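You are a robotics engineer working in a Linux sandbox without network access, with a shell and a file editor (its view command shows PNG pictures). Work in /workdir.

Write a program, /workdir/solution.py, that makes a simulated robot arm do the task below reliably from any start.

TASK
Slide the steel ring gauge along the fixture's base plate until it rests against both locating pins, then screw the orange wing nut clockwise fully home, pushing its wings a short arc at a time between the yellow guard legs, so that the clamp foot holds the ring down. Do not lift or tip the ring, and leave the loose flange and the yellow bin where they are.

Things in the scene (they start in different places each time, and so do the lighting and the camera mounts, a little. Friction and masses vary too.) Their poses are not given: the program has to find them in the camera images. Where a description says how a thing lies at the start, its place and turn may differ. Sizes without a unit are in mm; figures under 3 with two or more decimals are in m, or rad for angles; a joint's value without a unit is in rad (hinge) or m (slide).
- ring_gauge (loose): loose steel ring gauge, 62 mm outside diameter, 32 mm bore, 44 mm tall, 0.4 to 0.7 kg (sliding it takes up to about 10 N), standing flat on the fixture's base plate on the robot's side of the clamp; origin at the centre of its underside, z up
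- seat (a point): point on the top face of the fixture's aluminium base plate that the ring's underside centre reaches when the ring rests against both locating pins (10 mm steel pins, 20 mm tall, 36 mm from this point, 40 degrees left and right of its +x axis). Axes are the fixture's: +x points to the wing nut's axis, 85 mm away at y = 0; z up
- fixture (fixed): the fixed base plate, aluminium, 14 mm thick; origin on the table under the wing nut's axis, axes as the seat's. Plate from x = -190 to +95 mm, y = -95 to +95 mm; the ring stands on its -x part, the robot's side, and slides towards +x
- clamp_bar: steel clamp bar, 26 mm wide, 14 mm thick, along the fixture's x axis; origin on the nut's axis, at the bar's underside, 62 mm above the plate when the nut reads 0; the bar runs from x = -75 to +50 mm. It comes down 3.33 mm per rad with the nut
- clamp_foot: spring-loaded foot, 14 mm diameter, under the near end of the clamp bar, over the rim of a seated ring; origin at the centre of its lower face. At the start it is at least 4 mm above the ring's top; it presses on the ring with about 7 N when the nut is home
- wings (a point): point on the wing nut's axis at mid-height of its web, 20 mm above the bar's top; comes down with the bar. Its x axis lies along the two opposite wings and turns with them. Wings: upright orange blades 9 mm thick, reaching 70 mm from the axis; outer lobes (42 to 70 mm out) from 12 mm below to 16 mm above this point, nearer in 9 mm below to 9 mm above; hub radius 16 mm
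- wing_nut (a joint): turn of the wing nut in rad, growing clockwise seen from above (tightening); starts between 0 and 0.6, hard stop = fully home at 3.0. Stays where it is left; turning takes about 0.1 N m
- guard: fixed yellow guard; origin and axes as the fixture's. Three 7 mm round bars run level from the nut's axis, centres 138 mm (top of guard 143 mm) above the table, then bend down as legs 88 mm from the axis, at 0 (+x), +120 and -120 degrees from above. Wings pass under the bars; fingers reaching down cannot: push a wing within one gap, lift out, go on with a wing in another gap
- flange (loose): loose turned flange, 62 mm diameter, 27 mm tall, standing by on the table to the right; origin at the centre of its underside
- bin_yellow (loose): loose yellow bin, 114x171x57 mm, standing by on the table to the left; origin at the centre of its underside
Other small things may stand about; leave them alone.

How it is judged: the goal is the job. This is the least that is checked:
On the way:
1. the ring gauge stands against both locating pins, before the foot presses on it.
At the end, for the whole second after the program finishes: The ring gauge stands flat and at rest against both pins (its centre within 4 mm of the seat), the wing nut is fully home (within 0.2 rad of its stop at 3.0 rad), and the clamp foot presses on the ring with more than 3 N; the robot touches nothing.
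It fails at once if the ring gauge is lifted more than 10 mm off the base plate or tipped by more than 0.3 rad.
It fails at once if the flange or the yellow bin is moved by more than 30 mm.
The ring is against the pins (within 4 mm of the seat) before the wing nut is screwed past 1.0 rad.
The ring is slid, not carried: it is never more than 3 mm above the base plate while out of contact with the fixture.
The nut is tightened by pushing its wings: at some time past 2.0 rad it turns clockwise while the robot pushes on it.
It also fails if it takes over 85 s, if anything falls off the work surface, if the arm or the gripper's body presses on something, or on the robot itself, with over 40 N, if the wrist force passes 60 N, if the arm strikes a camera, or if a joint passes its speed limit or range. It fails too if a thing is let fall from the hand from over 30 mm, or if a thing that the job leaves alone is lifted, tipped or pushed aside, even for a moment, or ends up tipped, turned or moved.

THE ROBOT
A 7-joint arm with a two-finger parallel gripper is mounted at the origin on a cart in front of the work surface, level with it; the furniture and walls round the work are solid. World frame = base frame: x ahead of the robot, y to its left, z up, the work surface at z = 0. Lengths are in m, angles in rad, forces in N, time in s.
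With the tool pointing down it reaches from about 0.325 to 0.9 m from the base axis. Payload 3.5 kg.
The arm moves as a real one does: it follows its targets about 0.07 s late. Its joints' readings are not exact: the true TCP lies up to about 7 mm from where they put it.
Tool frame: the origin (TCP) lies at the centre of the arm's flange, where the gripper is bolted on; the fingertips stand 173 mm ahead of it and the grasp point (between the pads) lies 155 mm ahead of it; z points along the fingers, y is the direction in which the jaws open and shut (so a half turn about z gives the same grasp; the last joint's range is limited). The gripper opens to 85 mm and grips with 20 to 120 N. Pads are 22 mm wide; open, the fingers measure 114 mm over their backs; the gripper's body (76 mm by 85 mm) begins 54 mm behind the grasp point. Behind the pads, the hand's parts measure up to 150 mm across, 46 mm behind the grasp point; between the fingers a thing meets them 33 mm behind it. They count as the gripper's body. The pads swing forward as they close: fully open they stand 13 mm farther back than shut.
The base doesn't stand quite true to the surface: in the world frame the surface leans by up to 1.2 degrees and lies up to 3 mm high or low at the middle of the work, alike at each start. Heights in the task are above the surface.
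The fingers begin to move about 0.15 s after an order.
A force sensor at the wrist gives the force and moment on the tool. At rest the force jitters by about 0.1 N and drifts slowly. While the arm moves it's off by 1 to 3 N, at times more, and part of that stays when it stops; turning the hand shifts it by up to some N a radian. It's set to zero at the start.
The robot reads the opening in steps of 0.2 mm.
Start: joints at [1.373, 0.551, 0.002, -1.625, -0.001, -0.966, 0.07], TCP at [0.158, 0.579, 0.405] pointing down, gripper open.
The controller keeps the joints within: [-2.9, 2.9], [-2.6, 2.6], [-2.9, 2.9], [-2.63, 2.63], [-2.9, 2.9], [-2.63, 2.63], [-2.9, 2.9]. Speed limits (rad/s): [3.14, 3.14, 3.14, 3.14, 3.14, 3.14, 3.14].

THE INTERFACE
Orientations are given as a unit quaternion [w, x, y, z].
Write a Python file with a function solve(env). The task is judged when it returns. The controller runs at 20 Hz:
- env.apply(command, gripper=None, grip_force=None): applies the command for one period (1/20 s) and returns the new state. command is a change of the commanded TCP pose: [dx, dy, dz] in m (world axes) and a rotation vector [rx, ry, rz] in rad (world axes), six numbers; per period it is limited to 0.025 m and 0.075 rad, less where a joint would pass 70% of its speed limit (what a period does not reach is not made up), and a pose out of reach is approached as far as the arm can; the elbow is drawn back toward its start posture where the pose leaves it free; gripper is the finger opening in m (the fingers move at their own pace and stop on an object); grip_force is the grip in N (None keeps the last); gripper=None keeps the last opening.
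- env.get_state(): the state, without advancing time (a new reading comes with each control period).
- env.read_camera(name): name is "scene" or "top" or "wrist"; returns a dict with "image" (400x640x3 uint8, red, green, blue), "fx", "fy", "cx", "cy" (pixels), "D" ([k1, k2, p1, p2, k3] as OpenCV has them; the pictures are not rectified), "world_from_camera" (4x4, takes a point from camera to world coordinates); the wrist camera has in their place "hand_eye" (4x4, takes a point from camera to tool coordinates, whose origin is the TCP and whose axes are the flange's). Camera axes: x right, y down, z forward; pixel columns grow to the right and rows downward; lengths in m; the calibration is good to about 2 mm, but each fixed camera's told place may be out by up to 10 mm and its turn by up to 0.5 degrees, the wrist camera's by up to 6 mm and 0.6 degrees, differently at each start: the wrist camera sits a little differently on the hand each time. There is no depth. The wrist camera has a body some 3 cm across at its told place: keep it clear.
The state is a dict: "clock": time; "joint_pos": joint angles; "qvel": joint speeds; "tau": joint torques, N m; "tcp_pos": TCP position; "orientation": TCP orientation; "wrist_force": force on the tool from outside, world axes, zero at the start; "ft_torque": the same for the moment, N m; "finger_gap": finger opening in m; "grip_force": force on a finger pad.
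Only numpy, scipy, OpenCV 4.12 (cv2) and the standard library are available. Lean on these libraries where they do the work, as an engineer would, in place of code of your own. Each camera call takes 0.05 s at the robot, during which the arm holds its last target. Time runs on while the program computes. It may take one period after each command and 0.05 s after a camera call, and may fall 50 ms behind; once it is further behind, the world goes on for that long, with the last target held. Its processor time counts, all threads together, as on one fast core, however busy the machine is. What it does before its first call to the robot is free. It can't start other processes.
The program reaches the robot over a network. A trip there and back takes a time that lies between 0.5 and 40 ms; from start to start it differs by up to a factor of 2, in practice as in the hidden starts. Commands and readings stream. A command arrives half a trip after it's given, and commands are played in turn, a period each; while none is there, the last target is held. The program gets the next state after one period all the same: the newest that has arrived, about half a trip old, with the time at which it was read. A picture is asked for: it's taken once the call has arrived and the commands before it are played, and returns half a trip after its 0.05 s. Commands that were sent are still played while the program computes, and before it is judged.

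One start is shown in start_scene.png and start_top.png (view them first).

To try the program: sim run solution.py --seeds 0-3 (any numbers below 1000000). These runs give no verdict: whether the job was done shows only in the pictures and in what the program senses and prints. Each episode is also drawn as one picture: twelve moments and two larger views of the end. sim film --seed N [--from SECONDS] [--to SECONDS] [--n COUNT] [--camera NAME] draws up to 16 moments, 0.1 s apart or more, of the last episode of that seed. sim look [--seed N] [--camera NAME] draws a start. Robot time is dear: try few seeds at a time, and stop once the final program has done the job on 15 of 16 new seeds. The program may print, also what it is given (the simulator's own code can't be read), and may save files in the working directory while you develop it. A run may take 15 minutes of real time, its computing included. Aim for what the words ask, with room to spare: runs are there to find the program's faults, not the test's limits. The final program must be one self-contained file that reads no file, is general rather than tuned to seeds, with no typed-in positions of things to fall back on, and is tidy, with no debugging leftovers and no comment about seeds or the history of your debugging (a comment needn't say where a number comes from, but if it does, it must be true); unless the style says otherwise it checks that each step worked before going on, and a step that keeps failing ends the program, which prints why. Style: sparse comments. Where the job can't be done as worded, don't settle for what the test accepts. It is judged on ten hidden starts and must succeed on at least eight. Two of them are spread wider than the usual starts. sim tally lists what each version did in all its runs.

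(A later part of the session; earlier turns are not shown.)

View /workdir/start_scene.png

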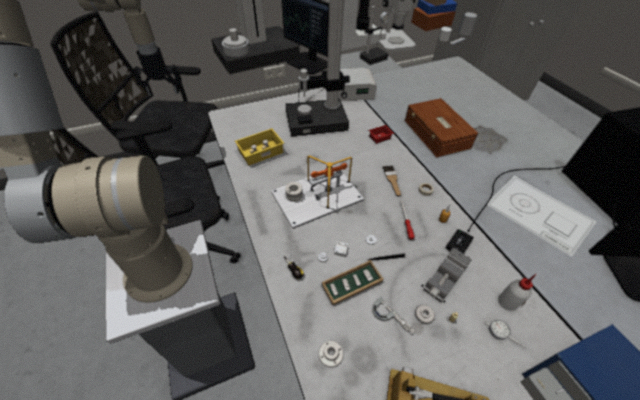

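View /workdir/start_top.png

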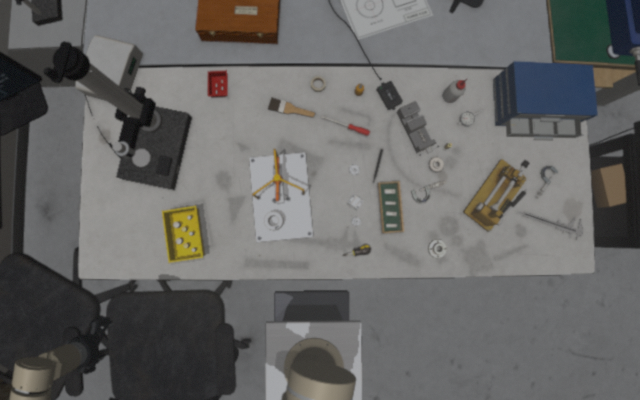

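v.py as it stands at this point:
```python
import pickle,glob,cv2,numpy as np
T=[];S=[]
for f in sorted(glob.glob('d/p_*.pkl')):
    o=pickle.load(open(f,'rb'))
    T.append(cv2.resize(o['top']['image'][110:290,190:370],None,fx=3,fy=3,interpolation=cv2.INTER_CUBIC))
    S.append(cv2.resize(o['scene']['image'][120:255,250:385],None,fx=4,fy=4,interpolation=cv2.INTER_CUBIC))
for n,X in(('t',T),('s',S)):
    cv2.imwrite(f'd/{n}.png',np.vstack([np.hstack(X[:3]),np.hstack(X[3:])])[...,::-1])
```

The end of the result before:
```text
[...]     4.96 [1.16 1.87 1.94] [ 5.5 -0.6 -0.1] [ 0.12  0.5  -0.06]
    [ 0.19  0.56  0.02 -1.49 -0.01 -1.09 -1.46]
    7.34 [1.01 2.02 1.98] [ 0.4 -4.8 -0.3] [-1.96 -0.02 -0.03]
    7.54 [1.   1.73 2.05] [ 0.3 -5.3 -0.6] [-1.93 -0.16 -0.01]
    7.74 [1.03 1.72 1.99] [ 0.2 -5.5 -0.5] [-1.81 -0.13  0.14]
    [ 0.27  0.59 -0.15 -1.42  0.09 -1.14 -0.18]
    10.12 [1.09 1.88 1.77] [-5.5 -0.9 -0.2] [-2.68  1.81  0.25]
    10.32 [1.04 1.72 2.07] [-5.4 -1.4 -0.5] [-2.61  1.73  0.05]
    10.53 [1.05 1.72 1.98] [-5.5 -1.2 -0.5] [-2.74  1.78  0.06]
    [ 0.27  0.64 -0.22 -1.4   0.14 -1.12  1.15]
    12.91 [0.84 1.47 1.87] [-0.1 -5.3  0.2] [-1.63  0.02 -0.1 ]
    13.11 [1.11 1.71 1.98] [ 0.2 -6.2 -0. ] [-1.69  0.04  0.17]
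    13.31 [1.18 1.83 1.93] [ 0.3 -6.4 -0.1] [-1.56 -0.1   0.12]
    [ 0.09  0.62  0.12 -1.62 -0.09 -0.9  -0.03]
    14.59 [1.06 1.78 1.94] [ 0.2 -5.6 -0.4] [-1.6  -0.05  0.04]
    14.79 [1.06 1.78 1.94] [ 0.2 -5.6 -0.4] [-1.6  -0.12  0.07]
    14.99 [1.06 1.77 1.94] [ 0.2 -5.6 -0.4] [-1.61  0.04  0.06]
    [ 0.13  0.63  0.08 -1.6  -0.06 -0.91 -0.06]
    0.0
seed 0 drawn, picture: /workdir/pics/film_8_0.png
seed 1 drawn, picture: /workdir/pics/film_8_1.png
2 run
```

```bash
cd /workdir; cat > v.py <<'E'
import pickle,glob,cv2,numpy as np
for i,f in enumerate(sorted(glob.glob('d/w_*.pkl'))):
    o=pickle.load(open(f,'rb'))
    X=[v['image'] for v in o['views']]
    cv2.imwrite(f'd/w{i}.png',cv2.resize(np.vstack([np.hstack(X[:2]),np.hstack([X[2],X[4]])]),None,fx=1.5,fy=1.5,interpolation=cv2.INTER_CUBIC)[...,::-1])
E
python3 v.py
```

View /workdir/d/w0.png

View /workdir/d/w1.png

View /workdir/pics/film_8_0.png

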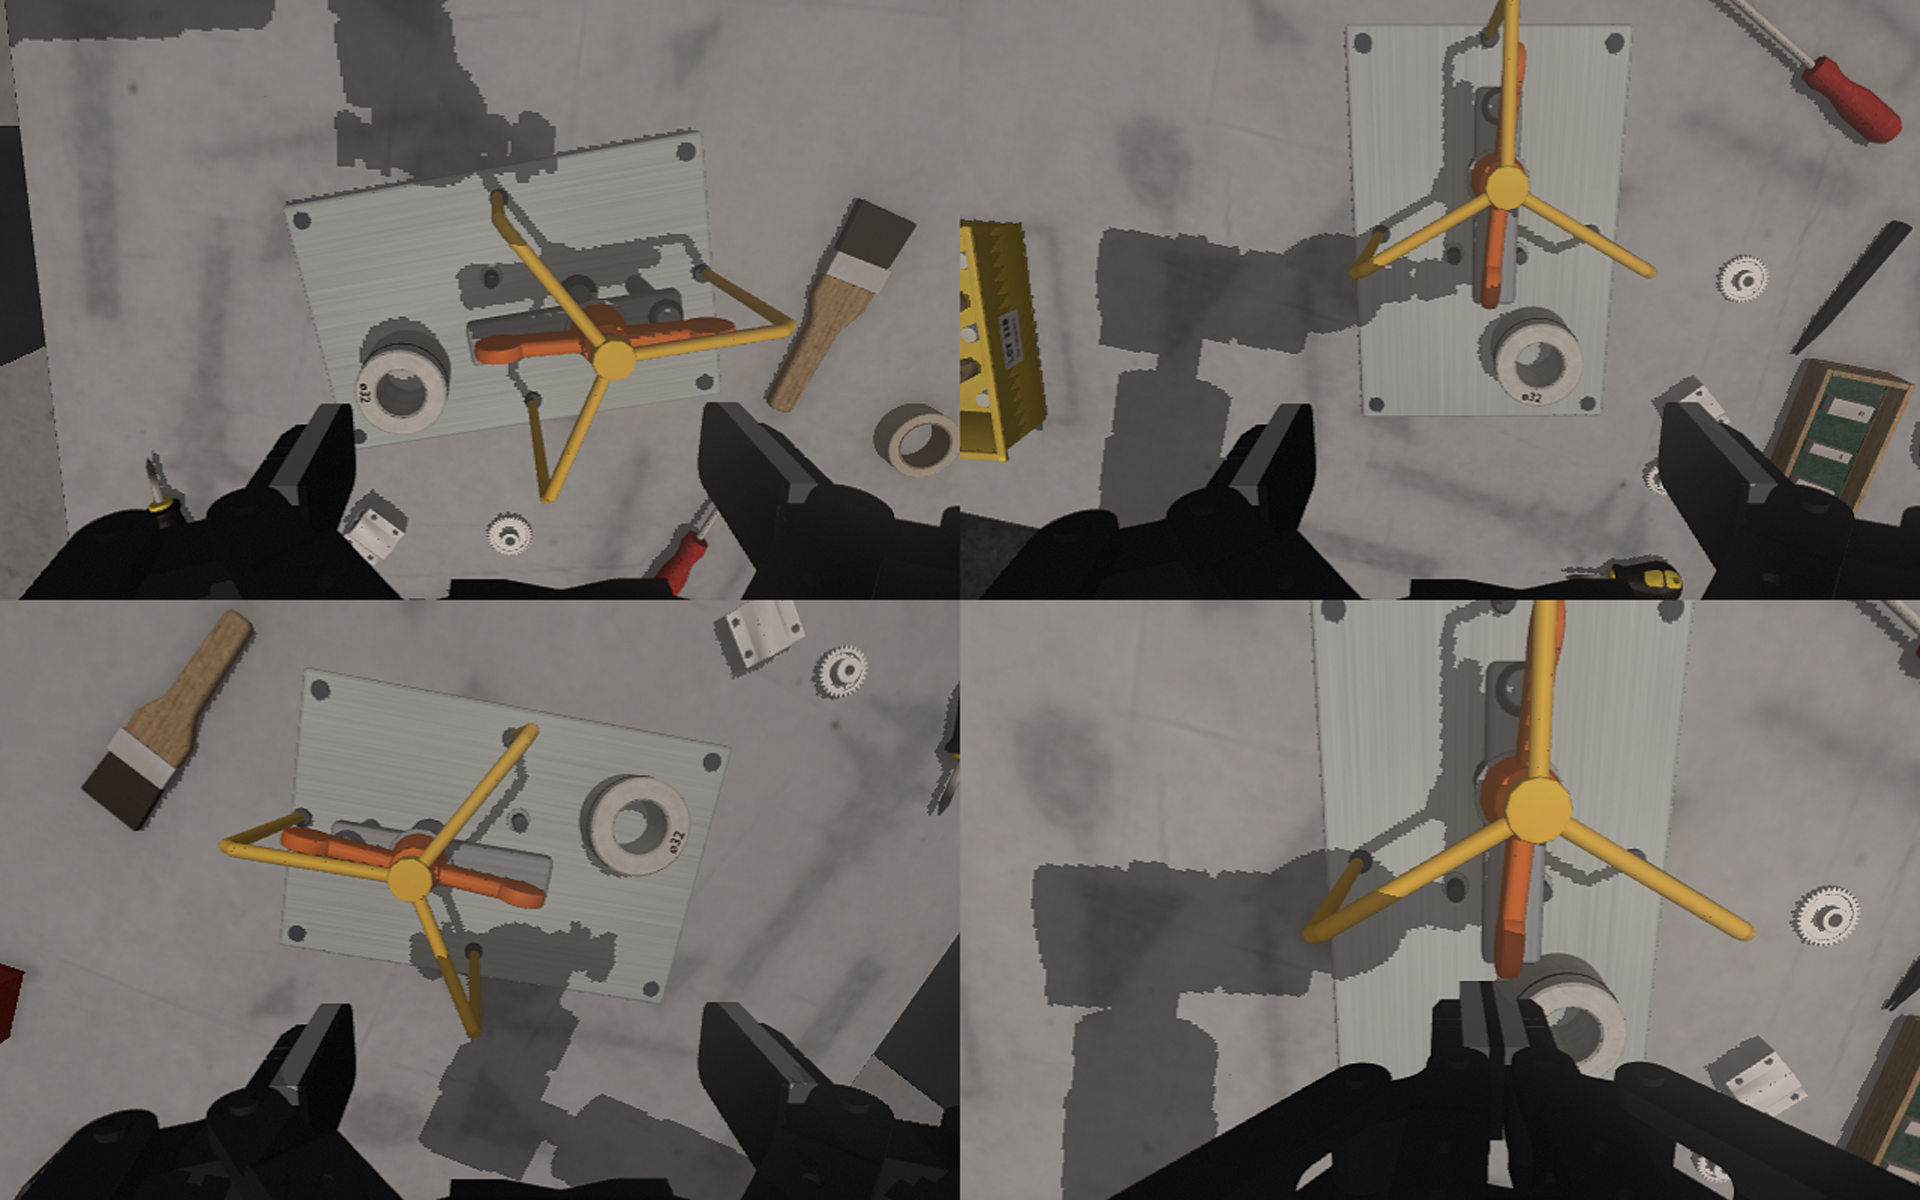

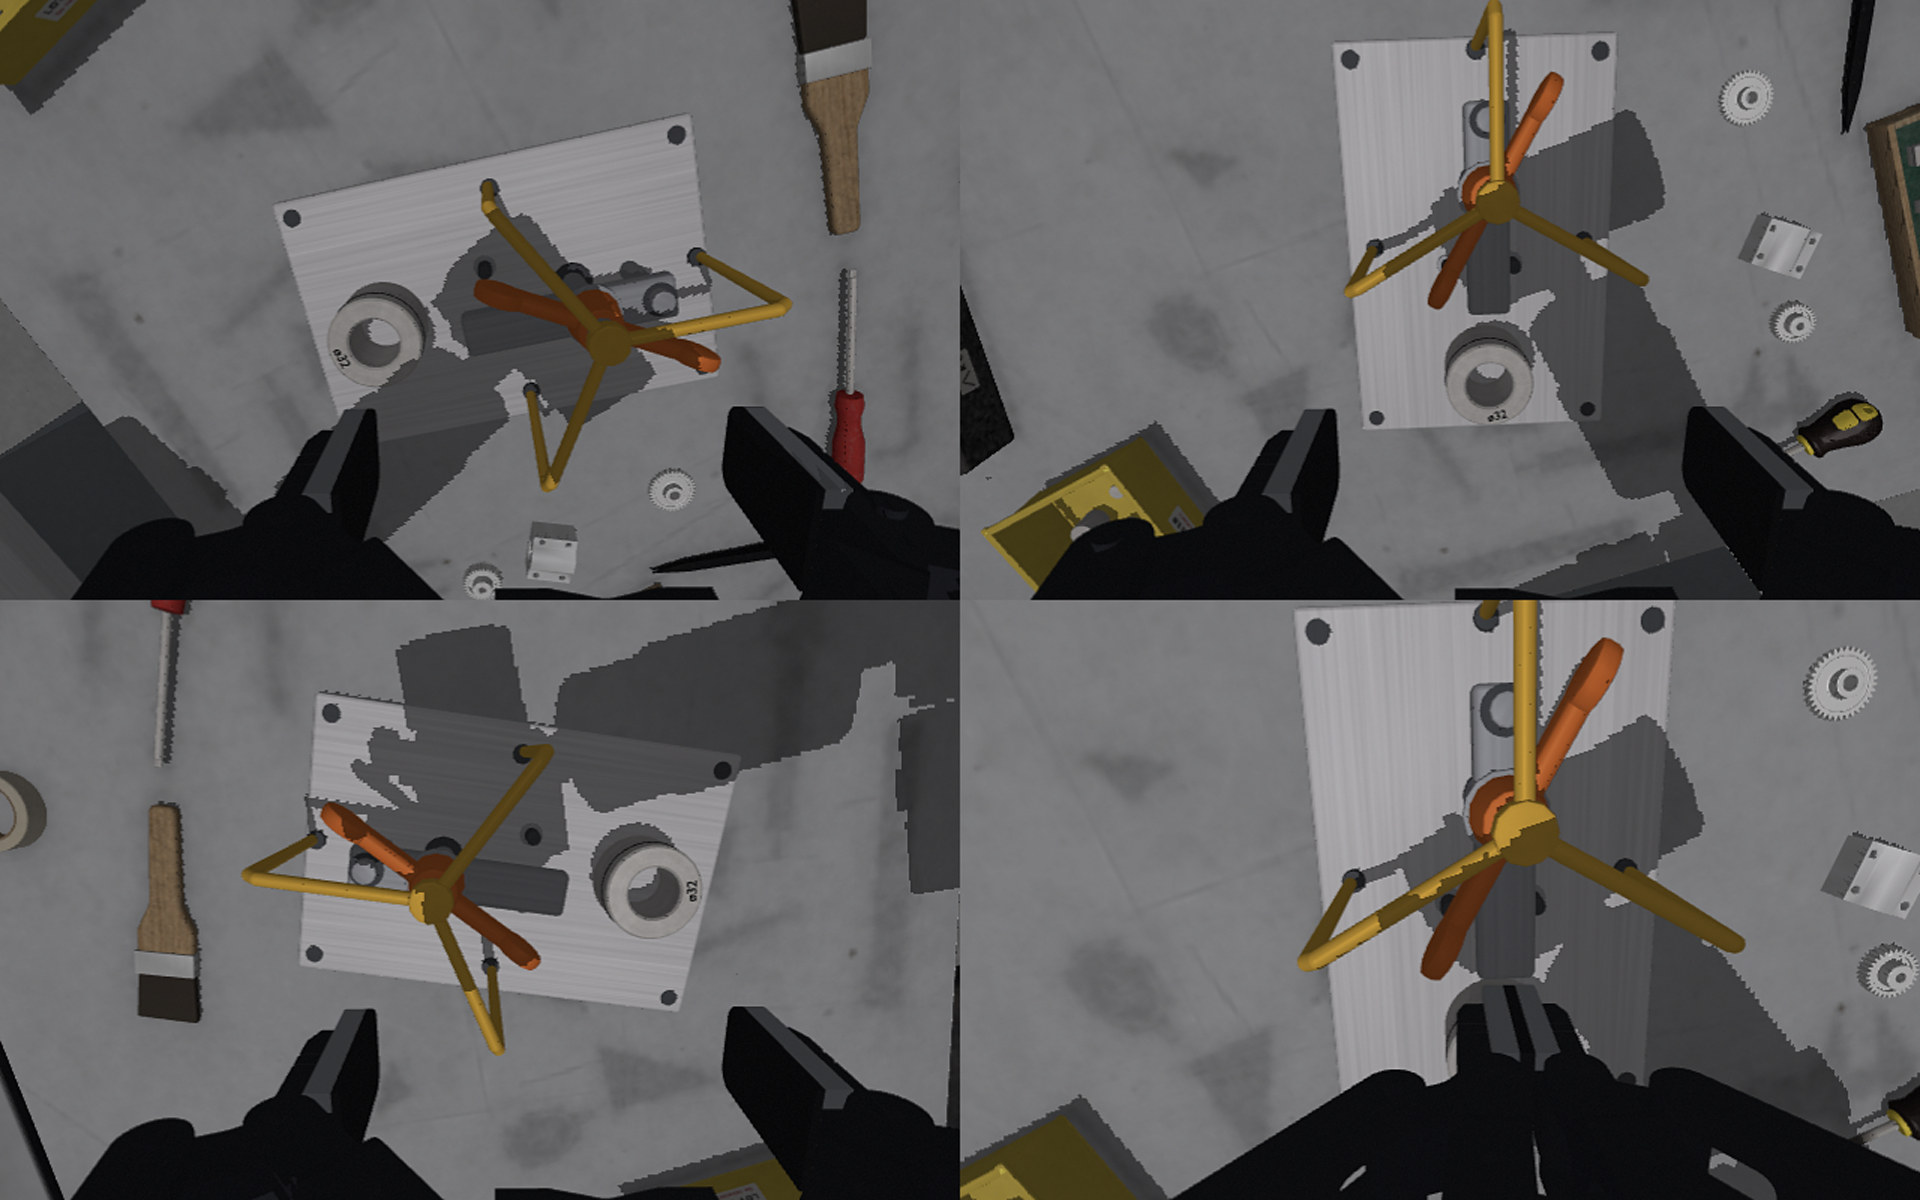

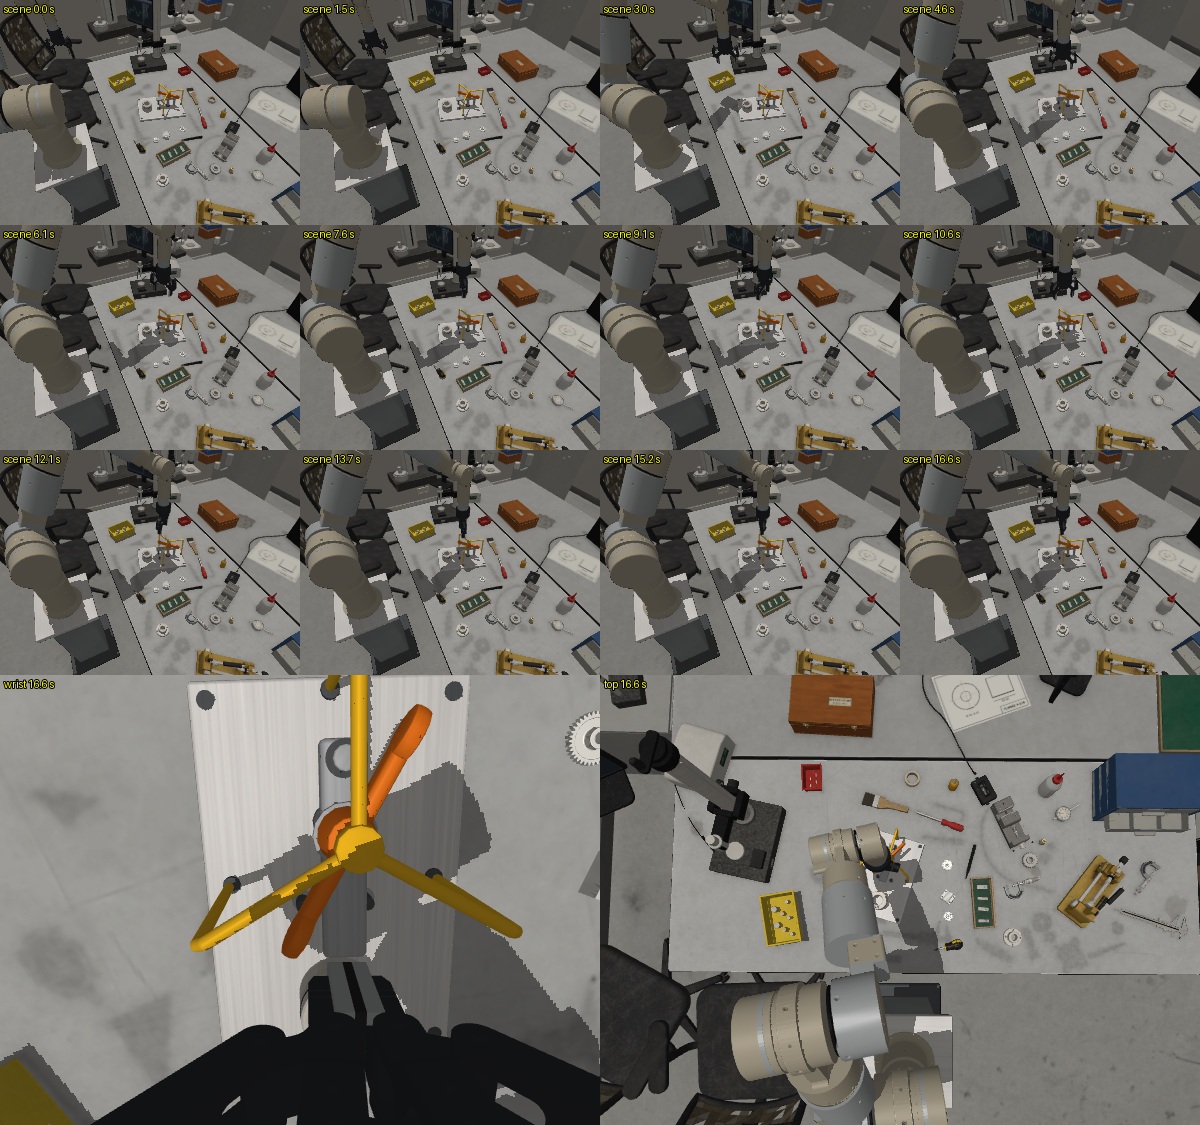

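```bash
cd /workdir; cat > vis.py <<'E'
PLATE_Z = 0.014
RING_R, BORE_R, RING_TOP = 0.031, 0.016, 0.058
LEG_ANGLES = np.radians([0, 120, 240])

def wing_height(turn):
    return 0.110 - 0.00333 * turn

def nudge(v):
    return pose(v[:3], Rot.from_rotvec(v[3:]))

def colour_masks(image):
    r, g, b = cv2.split(image.astype(np.float32))
    vivid = (r - b > 0.5 * r) & (r > 30)
    hue = (g - b) / np.maximum(r - b, 1)
    return vivid & (hue > 0.52), vivid & (hue < 0.45)

def guard_segments():
    rim = GUARD_R * np.c_[np.cos(LEG_ANGLES), np.sin(LEG_ANGLES), np.zeros(3)]
    knees = rim + [0, 0, GUARD_Z]
    return np.stack([np.r_[knees, knees], np.r_[np.tile([0, 0, GUARD_Z], (3, 1)), rim + [0, 0, PLATE_Z]]], 1)

def offsets(px, ends):
    """Signed distance across, and relative place along, each segment."""
    a, d = ends[..., 0, :], ends[..., 1, :] - ends[..., 0, :]
    length = np.linalg.norm(d, axis=-1)
    q = px - a
    return (q[..., 0] * d[..., 1] - q[..., 1] * d[..., 0]) / length, (q * d).sum(-1) / length ** 2

def fit_fixture(views, rough):
    segs = guard_segments()
    pixels = []
    for v in views:
        yellow = colour_masks(v["image"])[0].astype(np.uint8)
        bulky = cv2.dilate(cv2.morphologyEx(yellow, cv2.MORPH_OPEN, np.ones((17, 17))), np.ones((5, 5)))
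        pixels.append(np.argwhere(yellow > bulky)[:, ::-1].astype(float))
    sigma = np.array([.02, .02, .02, .015, .015, .1, .004, .004, .004, .007, .007, .007])

    def ends(x, v):
        return project(v, v["tcp"] @ v["hand_eye"] @ nudge(x[6:]), transform(rough @ nudge(x[:6]), segs))

    x = np.zeros(12)
    for gate in (45, 30, 20, 12, 9, 8, 8):
        matches = []
        for v, px in zip(views, pixels):
            e = ends(x, v)
            across, along = offsets(px[:, None], e)
            length = np.linalg.norm(e[:, 1] - e[:, 0], axis=1)
            dist = np.hypot(across, (along - along.clip(0, 1)) * length)
            order = np.sort(dist, 1)
            keep = (order[:, 0] < gate) & ((order[:, 1] > 12) | (gate > 12))
            k = dist.argmin(1)
            t = along[np.arange(len(k)), k]
            keep &= (t > 0.05) & (t < 0.9)
            matches.append((px[keep], k[keep]))

        def residual(x):
            r = [offsets(px, ends(x, v)[k])[0] for v, (px, k) in zip(views, matches)]
            return np.r_[np.concatenate(r), 3 * x / sigma]
        x = least_squares(residual, x, x_scale=sigma, loss="soft_l1", f_scale=6, max_nfev=6).x
    r = residual(x)[:-12]
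    print('fit',np.round(x*1e3,1),[len(m[1]) for m in matches],[len(p) for p in pixels],r.std().round(2))
    return rough @ nudge(x[:6]), nudge(x[6:])

def find_ring(views, F, eye):
    step = 0.001
    xs, ys = np.arange(-0.24, -0.02, step), np.arange(-0.13, 0.13, step)
    X, Y = np.meshgrid(xs, ys)
    n = 35
    kx, ky = np.meshgrid(np.arange(-n, n + 1), np.arange(-n, n + 1))
    rad, ang = np.hypot(kx, ky) * step, np.arctan2(ky, kx)
    kernel = sum(np.exp(-0.5 * ((rad - r) / 0.0008) ** 2) / r for r in (RING_R - 0.0005, BORE_R + 0.0003))
    kernel /= kernel.sum()
    score = 0
    for v in views:
        uv = project(v, v["tcp"] @ v["hand_eye"] @ eye, transform(F, np.dstack([X, Y, np.full_like(X, RING_TOP)])))
        grey = np.log(v["image"].astype(np.float32).mean(2) + 5)
        flat = cv2.GaussianBlur(cv2.remap(grey, uv.astype(np.float32), None, cv2.INTER_LINEAR, borderMode=cv2.BORDER_REPLICATE), (0, 0), 0.7)
        gx, gy = cv2.Sobel(flat, -1, 1, 0, scale=1 / 8), cv2.Sobel(flat, -1, 0, 1, scale=1 / 8)
        norm = gx ** 2 + gy ** 2 + 0.02 ** 2
        score = score + cv2.filter2D((gx ** 2 - gy ** 2) / norm, -1, kernel * np.cos(2 * ang), borderType=cv2.BORDER_CONSTANT) \
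            + cv2.filter2D(2 * gx * gy / norm, -1, kernel * np.sin(2 * ang), borderType=cv2.BORDER_CONSTANT)
    fine = cv2.resize(score / len(views), None, fx=4, fy=4, interpolation=cv2.INTER_CUBIC)
    _, best, _, at = cv2.minMaxLoc(fine)
    f2=fine.copy(); cv2.circle(f2,at,20,0,-1); print('ring',best,f2.max())
    return np.array([xs[0], ys[0]]) + ((np.array(at) + 0.5) / 4 - 0.5) * step, best

def find_turn(views, F, eye, guess):
    a = np.linspace(0, 2 * np.pi, 12, endpoint=False)
    lobe = np.c_[0.056 + 0.014 * np.cos(a), 0.002 + 0.014 * np.sin(a)]
    web = np.array([[x, z] for x in (0.016, 0.05) for z in (-0.009, 0.009)])
    parts = [np.array([[side * x, y, z] for x, z in outline for y in (-0.0045, 0.0045)])
             for outline in (lobe, web) for side in (1, -1)]
    maps = []
    for v in views:
        yellow, orange = colour_masks(v["image"])
        maps.append(np.where(orange, 1., np.where(yellow, 0., -1.)).astype(np.float32))

    def overlap(turn):
        W = F @ pose([0, 0, wing_height(turn)], Rot.from_euler("z", -turn))
        total = area = 0
        for v, m in zip(views, maps):
            mask = np.zeros(m.shape, np.uint8)
            for part in parts:
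                uv = project(v, v["tcp"] @ v["hand_eye"] @ eye, transform(W, part))
                cv2.fillConvexPoly(mask, cv2.convexHull((uv * 16).astype(np.int32)), 1, shift=4)
            count = cv2.countNonZero(mask)
            total, area = total + cv2.mean(m, mask)[0] * count, area + count
        return total / max(area, 1)
    turn = max(guess + np.radians(np.arange(-80, 81, 4)), key=overlap)
    turn = max(turn + np.radians(np.arange(-4, 4.1, 0.5)), key=overlap)
    return turn, overlap(turn)
E
cat > t2.py <<'E'
exec(open('base.py').read());exec(open('vis.py').read())
import pickle,glob,time,sys
for i,f in enumerate(sorted(glob.glob(sys.argv[1]))):
    o=pickle.load(open(f,'rb')); V=o['views'][:int(sys.argv[2])]
    t=time.time();F,eye=fit_fixture(V,o['F']);t1=time.time()
    ring,s=find_ring(V,F,eye);t2=time.time();turn,q=find_turn(V,F,eye,0.3)
    print(ring,turn,q,t1-t,t2-t1,time.time()-t2)
    print([np.round(find_ring([v],F,eye)[0]*1e3,1) for v in V],[np.round(find_turn([v],F,eye,.3),3) for v in V])
    X=[]
    for v in o['views'][:4]:
        y,orn=colour_masks(v['image']); im=v['image'].copy(); im[y]=(255,255,0); im[orn]=(255,0,0)
        im=cv2.resize(im,None,fx=1.5,fy=1.5)
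        def P(p): return ((project(v,v['tcp']@v['hand_eye']@eye,transform(F,p))+.5)*1.5*16-8).astype(np.int32)
        for sg in guard_segments(): cv2.polylines(im,[P(sg)],0,(0,0,255),1,16,4)
        cv2.polylines(im,[P([[-.19,-.095,.014],[-.19,.095,.014],[.095,.095,.014],[.095,-.095,.014]])],1,(0,255,0),1,16,4)
        a=np.linspace(0,6.283,40)
        for c,r,z in((ring,.031,.058),(ring,.016,.058),((-.0574,.0231),.005,.034),((-.0574,-.0231),.005,.034)): cv2.polylines(im,[P(np.c_[c[0]+r*np.cos(a),c[1]+r*np.sin(a),a*0+z])],1,(0,255,0),1,16,4)
        w=np.array([.07*np.cos(turn),-.07*np.sin(turn),0]);z=[0,0,wing_height(turn)]
        cv2.polylines(im,[P([z+w,z-w])],0,(0,255,255),1,16,4)
        X.append(im)
    cv2.imwrite(f'd/o{i}.png',np.vstack([np.hstack(X[:2]),np.hstack(X[2:4])])[...,::-1])
E
python3 t2.py 'd/w_*.pkl' 3
```

View /workdir/d/o1.png

```text
fit [  3.7 -16.4  10.6  13.2 -24.2   4.3   3.7   1.7   0.8  13.9   1.5  -1. ] [2609, 1887, 2544] [3367, 3944, 3652] 2.6
ring 0.6813604235649109 0.45789844
[-0.124625 -0.034375] 0.06438055098076548 0.4333203983960678 0.7526261806488037 0.1330559253692627 0.10227370262145996
ring 0.7202864289283752 0.54009575
ring 0.6854689717292786 0.45843908
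ring 0.703119158744812 0.40877834
[array([-125.6,  -33.4]), array([-124.6,  -34.4]), array([-124.6,  -35.4])] [array([0.108, 0.487]), array([0.064, 0.164]), array([0.064, 0.656])]
fit [ -4.6  -6.7   7.7  14.3 -10.9  35.7  -3.1  -2.2  -0.2   6.6   8.    1.4] [2873, 1878, 2496] [4023, 4234, 4250] 2.58
ring 0.7753491401672363 0.37177867
[-0.133375 -0.002375] 0.5356194490192345 0.5521224773834377 0.6134488582611084 0.11700057983398438 0.0840609073638916
ring 0.7693485021591187 0.39079124
ring 0.7865021228790283 0.45916235
ring 0.7839747667312622 0.46813905
[array([-133.6,   -1.9]), array([-133.4,   -1.9]), array([-133.4,   -2.9])] [array([0.536, 0.509]), array([0.509, 0.58 ]), array([0.518, 0.592])]
```

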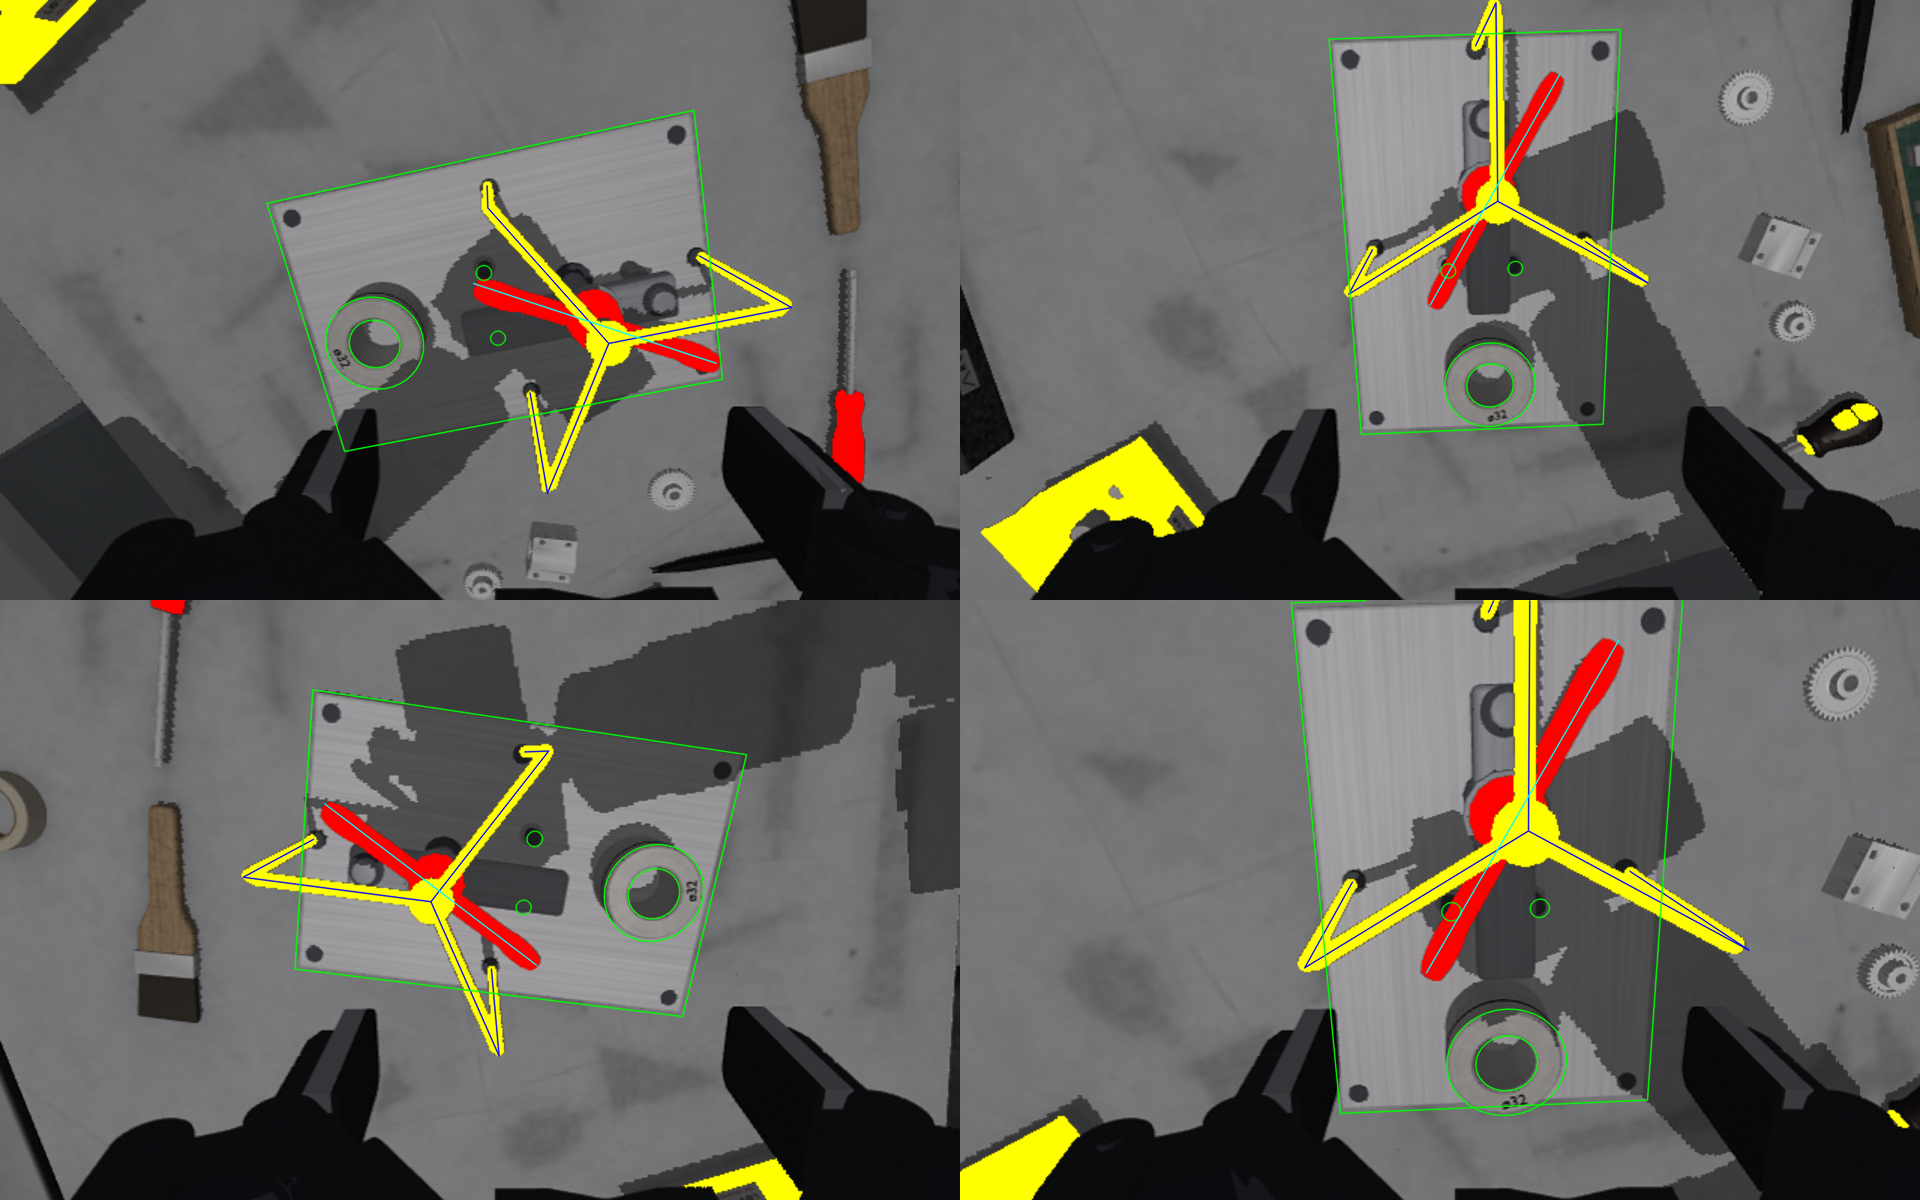

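```bash
cd /workdir; python3 - <<'E'
s=open('vis.py').read()
a=s.index('def fit_fixture'); b=s.index('def find_ring')
new='''SCREWS = np.array([[x, y, 0.015] for x in (-0.178, 0.083) for y in (-0.083, 0.083)])

def rectify(view, C, F, xs, ys, z):
    """Log brightness of the fixture's plane at height z, as the camera at C saw it."""
    X, Y = np.meshgrid(xs, ys)
    uv = project(view, C, transform(F, np.dstack([X, Y, np.full_like(X, z)])))
    grey = np.log(view["image"].astype(np.float32).mean(2) + 5)
    return cv2.remap(grey, uv.astype(np.float32), None, cv2.INTER_LINEAR, borderMode=cv2.BORDER_REPLICATE)

def find_screws(view, C, F, reach):
    step = 0.0005
    k = np.arange(-18, 19) * step
    template = np.clip((np.hypot(*np.meshgrid(k, k)) - 0.006) / 0.001, -1, 1).astype(np.float32)
    n = round(reach / step)
    span = np.arange(-n - 18, n + 19) * step
    points, pixels = [], []
    for s in SCREWS:
        patch = rectify(view, C, F, s[0] + span, s[1] + span, s[2])
        _, score, _, at = cv2.minMaxLoc(cv2.matchTemplate(patch, template, cv2.TM_CCOEFF_NORMED))
        if score > 0.8:
            points.append(s)
            pixels.append(project(view, C, transform(F, s + np.r_[(np.array(at) - n) * step, 0])))
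    return np.reshape(points, (-1, 3)), np.reshape(pixels, (-1, 2))

def fit_fixture(views, rough):
    segs = guard_segments()
    pixels = []
    for v in views:
        yellow = colour_masks(v["image"])[0].astype(np.uint8)
        bulky = cv2.dilate(cv2.morphologyEx(yellow, cv2.MORPH_OPEN, np.ones((17, 17))), np.ones((5, 5)))
        pixels.append(np.argwhere(yellow > bulky)[::3, ::-1].astype(float))
    sigma = np.array([.02, .02, .02, .015, .015, .1, .004, .004, .004, .007, .007, .007])

    def frames(x):
        return rough @ nudge(x[:6]), [v["tcp"] @ v["hand_eye"] @ nudge(x[6:]) for v in views]

    def residual(x):
        F, cams = frames(x)
        bars, heads = [], []
        for v, C, (px, k), (points, seen) in zip(views, cams, matches, screws):
            bars.append(offsets(px, project(v, C, transform(F, segs))[k])[0])
            heads.append((project(v, C, transform(F, points)) - seen).ravel())
        return np.concatenate(bars), np.concatenate(heads)

    def cost(x):
        bars, heads = residual(x)
        return np.r_[bars, 10 * heads, 4 * x / sigma]

    x = np.zeros(12)
    for gate, reach in ((45, 0), (30, 0), (20, 0), (12, 0), (9, 0.012), (8, 0.005), (8, 0.003)):
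        F, cams = frames(x)
        matches, screws = [], []
        for v, C, px in zip(views, cams, pixels):
            ends = project(v, C, transform(F, segs))
            across, along = offsets(px[:, None], ends)
            dist = np.hypot(across, (along - along.clip(0, 1)) * np.linalg.norm(ends[:, 1] - ends[:, 0], axis=1))
            k = dist.argmin(1)
            first, second = np.sort(dist, 1)[:, :2].T
            t = along[np.arange(len(k)), k]
            keep = (first < gate) & ((second > 12) | (gate > 12)) & (t > 0.05) & (t < 0.9)
            matches.append((px[keep], k[keep]))
            screws.append(find_screws(v, C, F, reach))
        x = least_squares(cost, x, x_scale=sigma, loss="soft_l1", f_scale=6, max_nfev=6).x
    bars, heads = residual(x)
    print('fit',np.round(x*1e3,1),[len(m[1]) for m in matches],[len(s[0]) for s in screws],bars.std().round(2),heads.std().round(2))
    return rough @ nudge(x[:6]), nudge(x[6:])

'''
open('vis.py','w').write(s[:a]+new+s[b:])
E
python3 t2.py 'd/w_*.pkl' 3;python3 t2.py 'd/w_*.pkl' 4
```

View /workdir/d/o1.png

```text
fit [  3.8 -18.3   3.1   7.2 -13.5  -5.6   3.8  -4.3  -0.9   1.6   0.6   8.3] [843, 606, 845] [3, 4, 4] 2.63 0.18
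ring 0.6982905268669128 0.4404177
[-0.127625 -0.034375] 0.08183384350070878 0.499255045374509 1.1098146438598633 0.17876768112182617 0.08205437660217285
ring 0.7365356683731079 0.4845475
ring 0.706718385219574 0.4274208
ring 0.7089422941207886 0.36822927
[array([-128.4,  -34.1]), array([-127.4,  -34.4]), array([-127.4,  -35.6])] [array([0.099, 0.568]), array([0.082, 0.223]), array([0.064, 0.708])]
fit [-4.2 -7.2  4.  13.7 -9.4 32.2 -3.3 -4.7 -0.9  1.7  8.1  6.2] [945, 619, 826] [2, 4, 4] 2.61 0.19
ring 0.777595043182373 0.38266826
[-0.135125 -0.002125] 0.5181661564992912 0.5913303864252103 0.8507466316223145 0.10544657707214355 0.07332825660705566
ring 0.7677945494651794 0.40812594
ring 0.7864199876785278 0.45102483
ring 0.7832934856414795 0.47695383
[array([-135.1,   -2.4]), array([-135.1,   -1.9]), array([-135.4,   -2.4])] [array([0.518, 0.541]), array([0.509, 0.612]), array([0.527, 0.633])]
fit [  3.6 -18.8   3.2   8.1 -15.1 -19.5   6.3  -3.8  -0.8   3.   -6.5  20.6] [845, 608, 845, 1382] [3, 4, 4, 2] 3.26 0.3
ring 0.707424521446228 0.4448398
[-0.127375 -0.034625] 0.08183384350070878 0.4355529431522378 1.1390659809112549 0.13602256774902344 0.09344005584716797
ring 0.7442969083786011 0.49882644
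ring 0.6991077661514282 0.4265141
ring 0.7120155096054077 0.36892262
ring 0.7405833601951599 0.44671863
[array([-128.4,  -34.4]), array([-127.1,  -35.1]), array([-127.1,  -36.4]), array([-127.1,  -34.4])] [array([0.099, 0.561]), array([0.082, 0.23 ]), array([0.056, 0.708]), array([0.091, 0.331])]
fit [-4.4 -7.5  3.9 15.8 -9.8 16.1 -0.3 -5.5 -1.1  0.1 -0.5 20.1] [949, 620, 827, 1511] [2, 4, 4, 4] 3.22 0.42
ring 0.7696906328201294 0.35359806
[-0.134875 -0.002625] 0.5181661564992912 0.6026286592131092 1.2244935035705566 0.13877367973327637 0.10374593734741211
ring 0.7714142203330994 0.41860014
ring 0.7875633239746094 0.4532766
ring 0.7859548926353455 0.45397925
ring 0.7664254903793335 0.38936177
[array([-135.4,   -2.6]), array([-135.4,   -2.6]), array([-134.9,   -2.6]), array([-134.4,   -2.4])] [array([0.518, 0.532]), array([0.509, 0.622]), array([0.527, 0.619]), array([0.518, 0.628])]
```

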